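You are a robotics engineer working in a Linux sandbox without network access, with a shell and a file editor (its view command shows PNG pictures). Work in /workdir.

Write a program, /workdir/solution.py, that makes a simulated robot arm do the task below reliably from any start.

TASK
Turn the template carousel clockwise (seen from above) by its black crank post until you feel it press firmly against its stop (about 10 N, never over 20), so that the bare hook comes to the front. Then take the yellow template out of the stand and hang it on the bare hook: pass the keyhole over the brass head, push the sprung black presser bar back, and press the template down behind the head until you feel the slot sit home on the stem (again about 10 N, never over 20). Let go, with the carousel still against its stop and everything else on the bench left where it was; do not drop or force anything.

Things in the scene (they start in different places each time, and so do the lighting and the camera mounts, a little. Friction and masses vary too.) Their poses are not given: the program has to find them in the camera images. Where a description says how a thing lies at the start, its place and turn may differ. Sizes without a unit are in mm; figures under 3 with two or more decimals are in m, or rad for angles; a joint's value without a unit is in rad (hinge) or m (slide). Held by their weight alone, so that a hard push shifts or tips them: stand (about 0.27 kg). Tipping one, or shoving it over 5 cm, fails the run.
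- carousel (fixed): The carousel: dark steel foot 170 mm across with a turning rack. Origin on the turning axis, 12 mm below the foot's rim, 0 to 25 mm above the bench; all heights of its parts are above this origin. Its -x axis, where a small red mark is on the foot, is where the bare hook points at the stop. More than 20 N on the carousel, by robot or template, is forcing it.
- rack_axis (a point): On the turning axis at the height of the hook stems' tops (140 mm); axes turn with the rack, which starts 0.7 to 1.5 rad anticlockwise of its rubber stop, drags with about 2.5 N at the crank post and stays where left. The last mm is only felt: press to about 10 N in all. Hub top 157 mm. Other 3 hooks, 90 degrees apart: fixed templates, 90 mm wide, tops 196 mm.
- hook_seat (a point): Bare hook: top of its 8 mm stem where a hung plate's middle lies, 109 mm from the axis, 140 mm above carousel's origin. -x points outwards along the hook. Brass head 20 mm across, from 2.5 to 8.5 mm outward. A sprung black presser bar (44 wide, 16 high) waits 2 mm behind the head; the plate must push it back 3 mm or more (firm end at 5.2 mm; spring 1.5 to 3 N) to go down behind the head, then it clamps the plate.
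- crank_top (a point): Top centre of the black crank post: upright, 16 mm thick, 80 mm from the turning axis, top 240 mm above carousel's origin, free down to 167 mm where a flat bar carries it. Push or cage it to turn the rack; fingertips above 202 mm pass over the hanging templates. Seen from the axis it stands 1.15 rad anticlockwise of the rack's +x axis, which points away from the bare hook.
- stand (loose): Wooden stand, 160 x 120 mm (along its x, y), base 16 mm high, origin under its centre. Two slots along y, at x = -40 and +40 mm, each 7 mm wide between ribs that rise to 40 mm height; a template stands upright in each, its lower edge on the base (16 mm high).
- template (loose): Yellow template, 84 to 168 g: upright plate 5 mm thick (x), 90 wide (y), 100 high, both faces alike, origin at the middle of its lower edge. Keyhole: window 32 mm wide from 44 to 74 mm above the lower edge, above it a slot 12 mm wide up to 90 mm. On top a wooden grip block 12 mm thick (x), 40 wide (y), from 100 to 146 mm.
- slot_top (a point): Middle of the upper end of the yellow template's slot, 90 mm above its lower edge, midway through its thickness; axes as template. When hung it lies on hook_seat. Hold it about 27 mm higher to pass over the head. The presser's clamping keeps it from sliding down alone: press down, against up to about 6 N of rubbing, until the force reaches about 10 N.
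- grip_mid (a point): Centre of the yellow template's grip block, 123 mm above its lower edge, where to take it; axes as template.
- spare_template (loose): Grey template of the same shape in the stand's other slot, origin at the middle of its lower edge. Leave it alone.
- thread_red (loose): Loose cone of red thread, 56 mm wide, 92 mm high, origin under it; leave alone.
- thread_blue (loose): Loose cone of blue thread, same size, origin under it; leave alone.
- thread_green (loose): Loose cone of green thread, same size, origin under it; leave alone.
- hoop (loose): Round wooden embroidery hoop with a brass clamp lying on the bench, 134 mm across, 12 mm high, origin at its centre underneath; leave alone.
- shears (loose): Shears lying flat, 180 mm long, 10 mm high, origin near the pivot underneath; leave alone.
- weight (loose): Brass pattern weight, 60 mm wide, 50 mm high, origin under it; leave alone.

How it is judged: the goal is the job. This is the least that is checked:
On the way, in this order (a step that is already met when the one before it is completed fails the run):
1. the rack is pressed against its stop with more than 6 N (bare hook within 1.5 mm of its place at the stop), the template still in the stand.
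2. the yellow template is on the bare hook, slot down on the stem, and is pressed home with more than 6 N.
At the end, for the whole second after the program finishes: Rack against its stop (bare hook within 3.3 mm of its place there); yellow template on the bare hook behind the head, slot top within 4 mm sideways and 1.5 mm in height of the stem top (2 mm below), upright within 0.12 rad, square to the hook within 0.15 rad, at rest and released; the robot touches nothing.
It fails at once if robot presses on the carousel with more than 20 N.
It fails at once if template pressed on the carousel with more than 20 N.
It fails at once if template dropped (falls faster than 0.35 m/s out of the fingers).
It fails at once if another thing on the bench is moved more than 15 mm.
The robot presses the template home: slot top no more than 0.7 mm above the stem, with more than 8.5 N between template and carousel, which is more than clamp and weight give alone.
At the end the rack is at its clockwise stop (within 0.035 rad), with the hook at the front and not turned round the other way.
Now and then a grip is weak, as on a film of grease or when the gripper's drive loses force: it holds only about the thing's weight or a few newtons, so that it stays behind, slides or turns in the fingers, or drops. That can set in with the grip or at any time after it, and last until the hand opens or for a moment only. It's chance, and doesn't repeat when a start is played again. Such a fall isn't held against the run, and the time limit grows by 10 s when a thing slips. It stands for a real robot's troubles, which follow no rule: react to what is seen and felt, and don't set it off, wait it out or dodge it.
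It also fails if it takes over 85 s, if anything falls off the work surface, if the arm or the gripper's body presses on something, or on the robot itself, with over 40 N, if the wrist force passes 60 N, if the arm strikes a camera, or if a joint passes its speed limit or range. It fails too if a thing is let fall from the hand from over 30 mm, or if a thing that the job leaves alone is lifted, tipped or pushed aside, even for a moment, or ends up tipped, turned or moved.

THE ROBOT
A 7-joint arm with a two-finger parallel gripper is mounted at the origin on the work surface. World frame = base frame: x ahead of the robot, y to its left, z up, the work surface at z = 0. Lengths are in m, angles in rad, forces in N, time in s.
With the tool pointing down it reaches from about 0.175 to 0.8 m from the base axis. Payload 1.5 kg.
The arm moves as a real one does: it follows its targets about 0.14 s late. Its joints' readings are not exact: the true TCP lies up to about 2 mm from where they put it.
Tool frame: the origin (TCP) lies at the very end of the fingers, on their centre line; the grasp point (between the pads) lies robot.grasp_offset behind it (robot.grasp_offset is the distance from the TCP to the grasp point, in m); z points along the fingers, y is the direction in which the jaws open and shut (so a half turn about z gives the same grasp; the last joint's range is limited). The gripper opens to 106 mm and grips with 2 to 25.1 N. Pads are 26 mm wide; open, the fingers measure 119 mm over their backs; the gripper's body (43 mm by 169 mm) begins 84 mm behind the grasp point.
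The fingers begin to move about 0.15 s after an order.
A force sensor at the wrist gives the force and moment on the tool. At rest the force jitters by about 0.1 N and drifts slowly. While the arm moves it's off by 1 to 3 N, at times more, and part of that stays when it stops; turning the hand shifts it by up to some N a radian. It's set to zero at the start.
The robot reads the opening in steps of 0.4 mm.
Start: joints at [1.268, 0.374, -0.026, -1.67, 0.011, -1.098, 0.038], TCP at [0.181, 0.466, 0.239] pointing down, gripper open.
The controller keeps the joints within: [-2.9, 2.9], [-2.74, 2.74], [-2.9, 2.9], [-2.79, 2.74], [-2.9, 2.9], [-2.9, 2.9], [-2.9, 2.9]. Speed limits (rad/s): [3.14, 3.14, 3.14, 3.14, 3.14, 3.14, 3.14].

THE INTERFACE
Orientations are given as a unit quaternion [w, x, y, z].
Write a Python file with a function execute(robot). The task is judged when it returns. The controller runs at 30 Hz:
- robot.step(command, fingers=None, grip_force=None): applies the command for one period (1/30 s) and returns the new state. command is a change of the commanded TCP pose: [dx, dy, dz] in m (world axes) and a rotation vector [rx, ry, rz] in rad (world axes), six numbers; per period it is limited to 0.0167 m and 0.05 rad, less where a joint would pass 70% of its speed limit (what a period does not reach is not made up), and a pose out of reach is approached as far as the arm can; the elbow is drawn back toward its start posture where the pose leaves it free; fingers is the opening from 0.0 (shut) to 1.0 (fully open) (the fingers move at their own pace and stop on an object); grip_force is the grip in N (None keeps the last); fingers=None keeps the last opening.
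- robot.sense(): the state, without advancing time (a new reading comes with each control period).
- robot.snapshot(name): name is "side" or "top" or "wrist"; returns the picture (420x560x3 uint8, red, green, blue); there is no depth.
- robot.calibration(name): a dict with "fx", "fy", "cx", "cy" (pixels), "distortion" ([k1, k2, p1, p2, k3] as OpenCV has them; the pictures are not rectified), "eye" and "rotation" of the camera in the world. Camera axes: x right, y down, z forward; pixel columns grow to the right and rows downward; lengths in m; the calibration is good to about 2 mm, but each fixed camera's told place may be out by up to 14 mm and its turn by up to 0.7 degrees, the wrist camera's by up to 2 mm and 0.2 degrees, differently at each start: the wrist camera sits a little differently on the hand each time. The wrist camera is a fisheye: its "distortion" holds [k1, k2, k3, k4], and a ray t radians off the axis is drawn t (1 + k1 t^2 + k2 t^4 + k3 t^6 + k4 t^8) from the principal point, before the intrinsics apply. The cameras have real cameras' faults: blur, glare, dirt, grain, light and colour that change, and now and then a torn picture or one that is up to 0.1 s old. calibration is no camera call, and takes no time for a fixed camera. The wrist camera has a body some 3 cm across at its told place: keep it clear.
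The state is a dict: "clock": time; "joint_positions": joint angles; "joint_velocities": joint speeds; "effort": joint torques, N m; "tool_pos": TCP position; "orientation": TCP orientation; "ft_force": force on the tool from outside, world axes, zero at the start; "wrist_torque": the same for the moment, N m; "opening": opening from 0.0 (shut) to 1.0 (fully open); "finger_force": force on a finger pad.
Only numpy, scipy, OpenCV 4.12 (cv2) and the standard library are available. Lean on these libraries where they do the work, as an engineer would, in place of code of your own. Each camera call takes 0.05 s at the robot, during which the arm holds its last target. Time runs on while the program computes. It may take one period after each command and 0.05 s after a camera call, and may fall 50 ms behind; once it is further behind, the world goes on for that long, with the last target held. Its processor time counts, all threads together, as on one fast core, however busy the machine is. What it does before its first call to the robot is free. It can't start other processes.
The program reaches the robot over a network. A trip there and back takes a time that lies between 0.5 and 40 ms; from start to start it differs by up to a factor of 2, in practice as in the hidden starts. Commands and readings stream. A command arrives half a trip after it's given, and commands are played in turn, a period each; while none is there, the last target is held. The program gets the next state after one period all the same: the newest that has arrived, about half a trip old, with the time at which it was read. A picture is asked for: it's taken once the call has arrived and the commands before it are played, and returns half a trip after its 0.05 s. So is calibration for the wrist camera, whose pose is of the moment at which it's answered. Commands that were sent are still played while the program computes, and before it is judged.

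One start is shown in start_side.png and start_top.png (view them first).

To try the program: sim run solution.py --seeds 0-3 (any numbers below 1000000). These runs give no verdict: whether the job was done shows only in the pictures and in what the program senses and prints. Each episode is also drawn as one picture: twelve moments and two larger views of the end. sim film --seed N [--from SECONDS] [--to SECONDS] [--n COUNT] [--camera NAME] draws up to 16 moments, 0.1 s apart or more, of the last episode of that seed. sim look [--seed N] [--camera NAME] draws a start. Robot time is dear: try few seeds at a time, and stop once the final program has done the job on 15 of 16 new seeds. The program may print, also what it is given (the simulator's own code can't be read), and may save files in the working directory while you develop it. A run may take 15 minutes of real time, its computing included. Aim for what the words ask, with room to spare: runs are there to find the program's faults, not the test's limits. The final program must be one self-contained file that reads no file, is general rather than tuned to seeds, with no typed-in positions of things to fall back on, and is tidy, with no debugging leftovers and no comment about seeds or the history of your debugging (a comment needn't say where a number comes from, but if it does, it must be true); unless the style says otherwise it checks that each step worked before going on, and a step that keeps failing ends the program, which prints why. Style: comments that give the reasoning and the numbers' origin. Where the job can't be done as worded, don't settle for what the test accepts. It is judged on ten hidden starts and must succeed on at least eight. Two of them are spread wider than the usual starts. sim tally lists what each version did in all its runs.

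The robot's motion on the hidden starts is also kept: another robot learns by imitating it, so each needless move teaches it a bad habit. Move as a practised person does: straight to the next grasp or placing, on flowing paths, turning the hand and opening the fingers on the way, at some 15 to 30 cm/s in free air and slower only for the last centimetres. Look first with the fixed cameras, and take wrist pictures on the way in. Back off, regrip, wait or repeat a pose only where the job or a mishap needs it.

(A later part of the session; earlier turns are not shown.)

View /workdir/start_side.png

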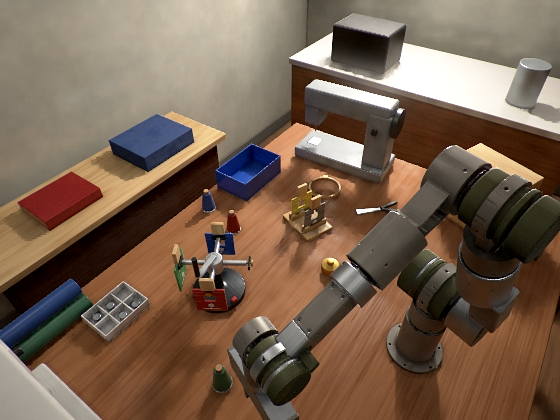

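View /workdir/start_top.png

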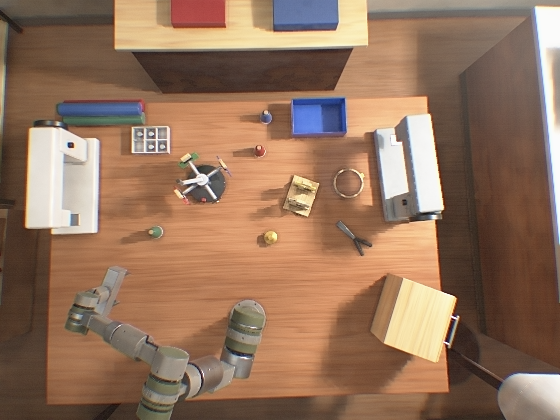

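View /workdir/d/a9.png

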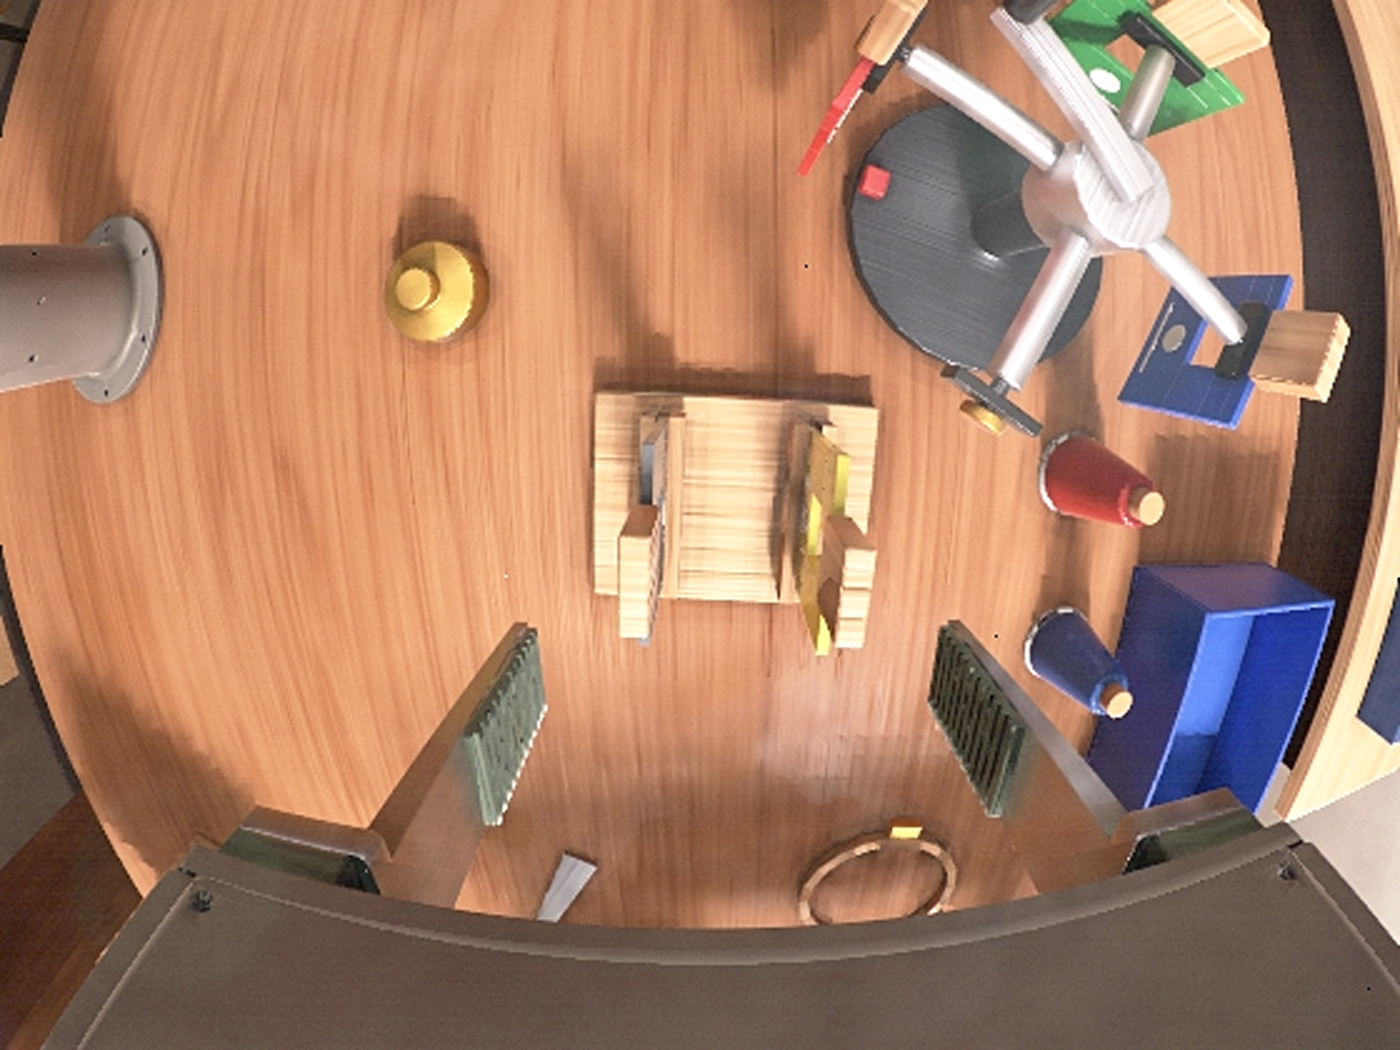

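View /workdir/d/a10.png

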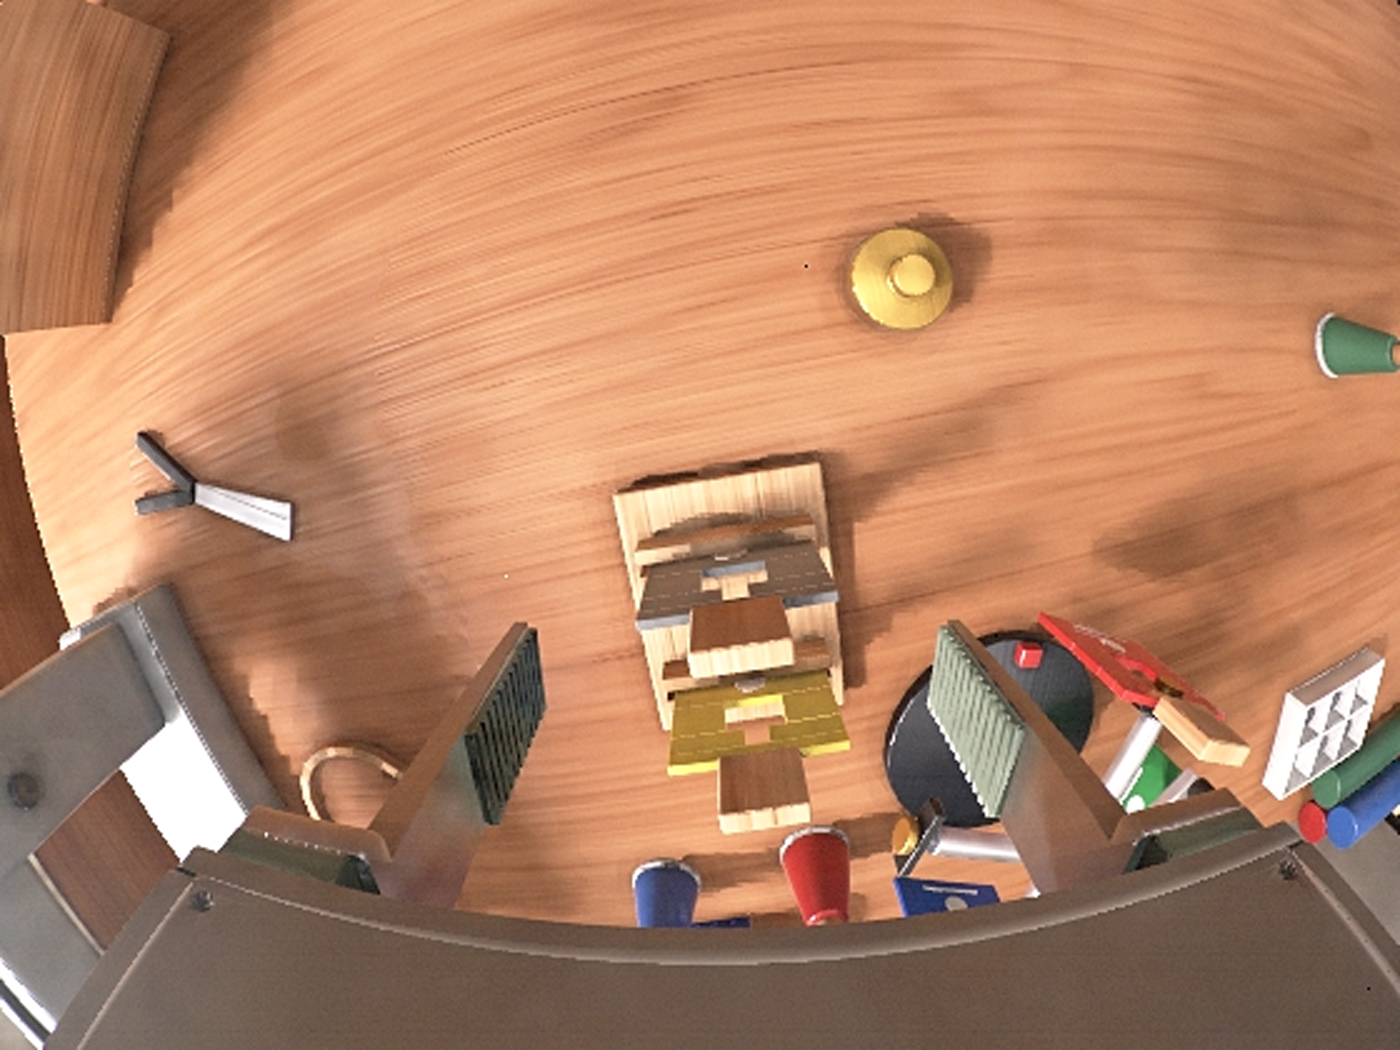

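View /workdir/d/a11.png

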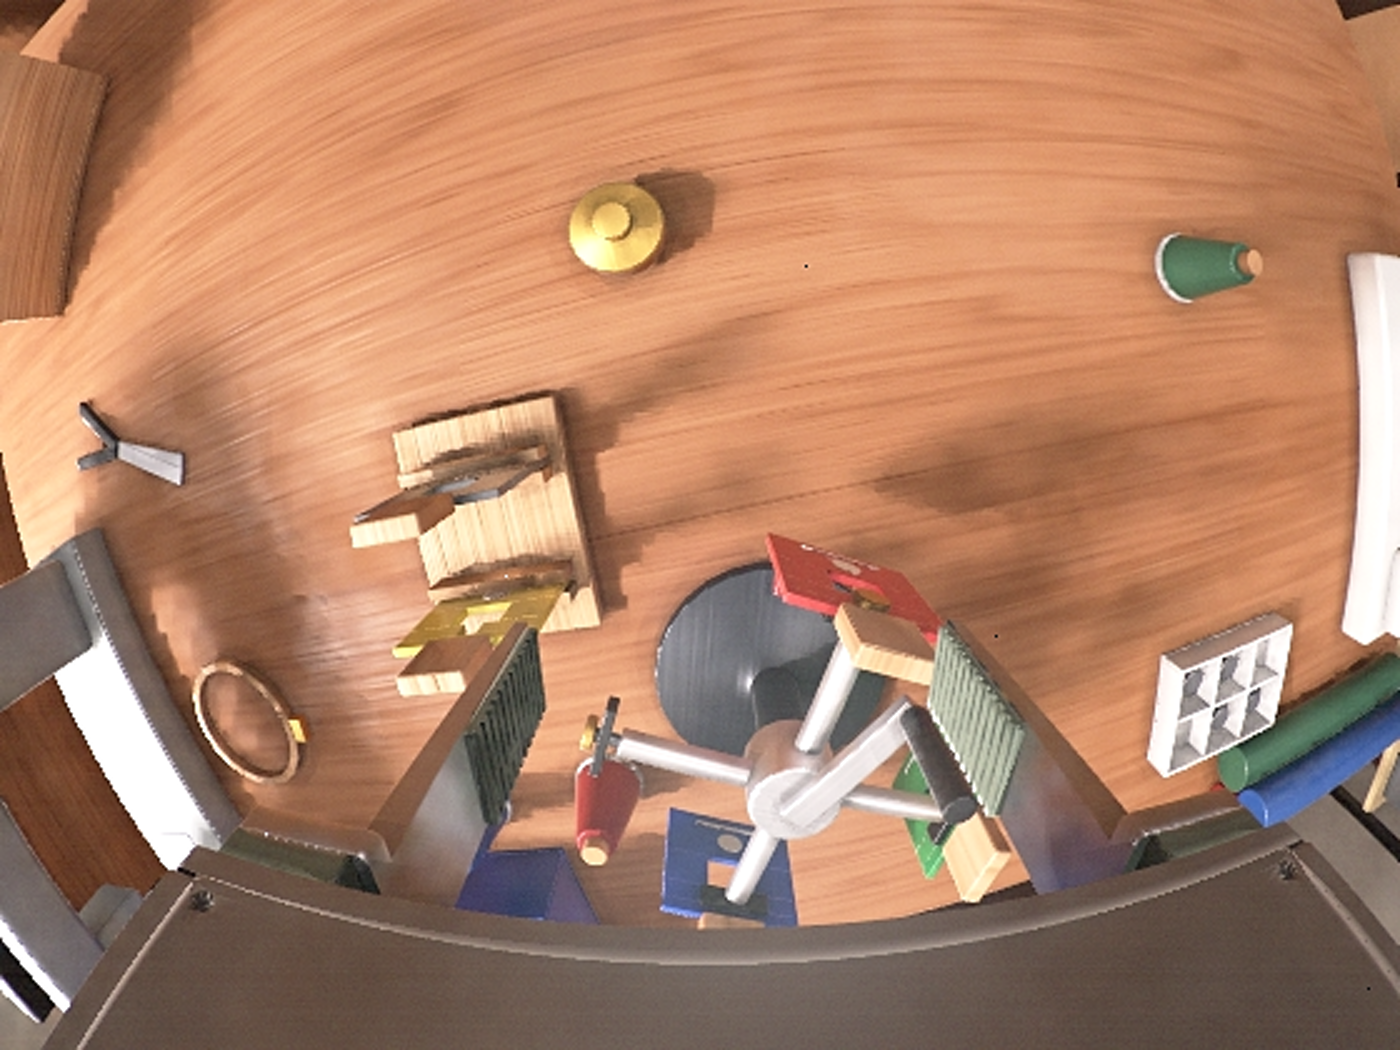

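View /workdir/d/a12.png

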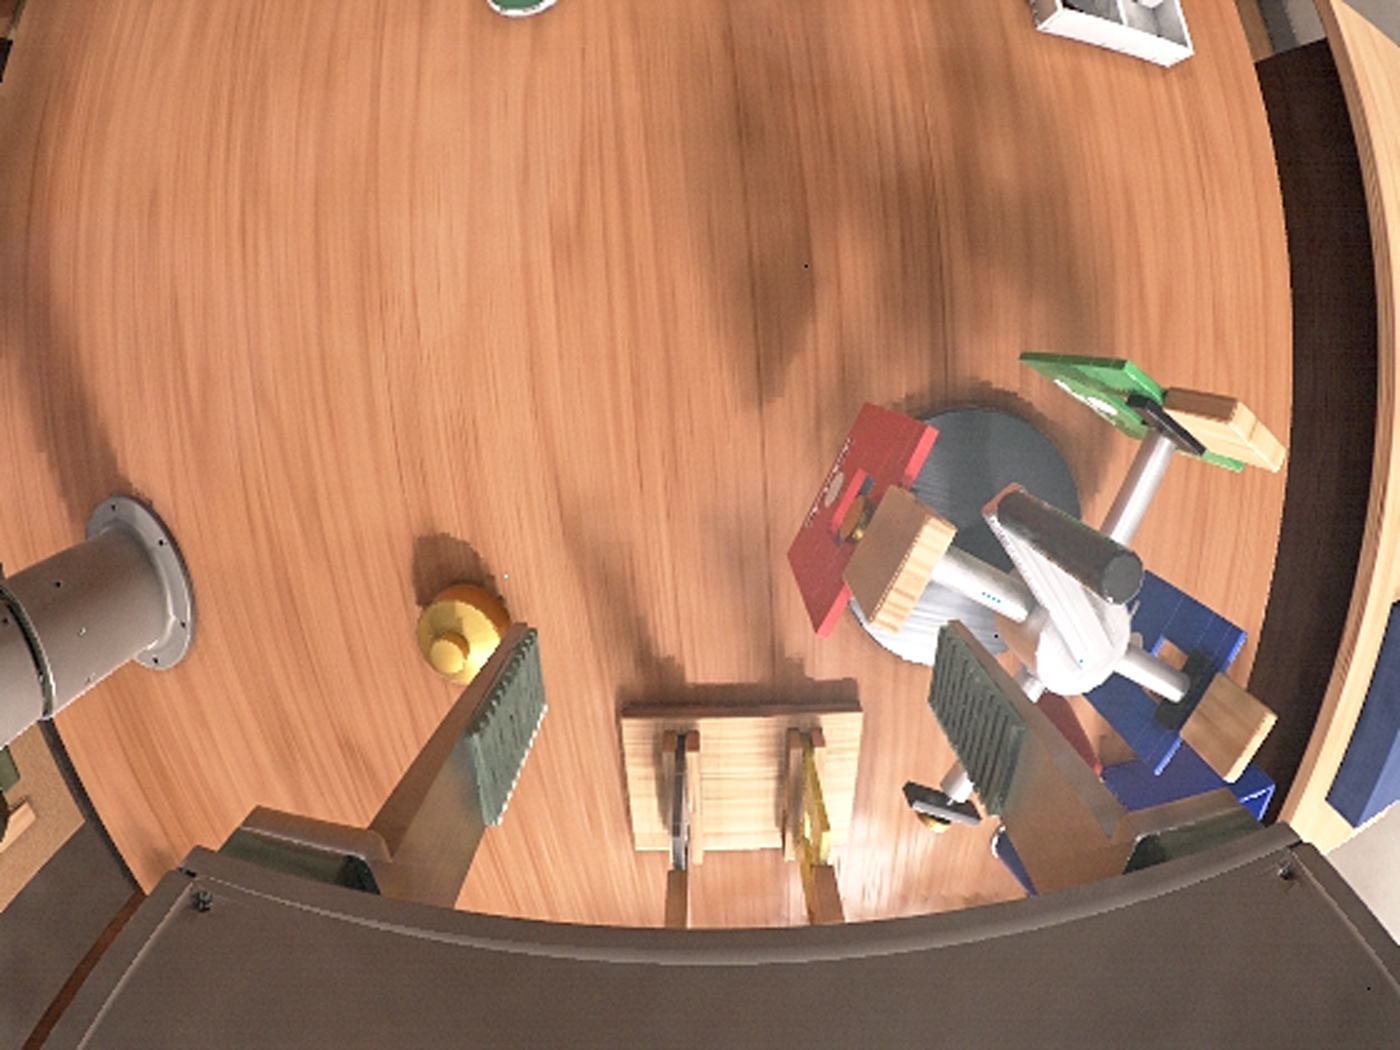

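```bash
cd /workdir; mkdir -p looks; time (for s in $(seq 0 39); do for c in top side; do f=$(sim look --seed $s --camera $c | awk '{print $2}'); mv $f looks/${c}_$s.png; done; done)
python3 - <<'E'
import cv2,numpy as np
T=[cv2.resize(cv2.imread(f'looks/top_{s}.png')[110:260,150:380],None,fx=1.5,fy=1.5,interpolation=cv2.INTER_CUBIC) for s in range(30)]
cv2.imwrite('d/m.png',np.vstack([np.hstack(T[i:i+5]) for i in range(0,30,5)]))
T=[cv2.resize(cv2.imread(f'looks/side_{s}.png')[170:330,150:380],None,fx=1.5,fy=1.5,interpolation=cv2.INTER_CUBIC) for s in range(30)]
cv2.imwrite('d/m2.png',np.vstack([np.hstack(T[i:i+5]) for i in range(0,30,5)]))
E
```

View /workdir/d/m.png

View /workdir/d/m2.png

```text

real	4m14.177s
user	0m4.657s
sys	0m1.363s
```

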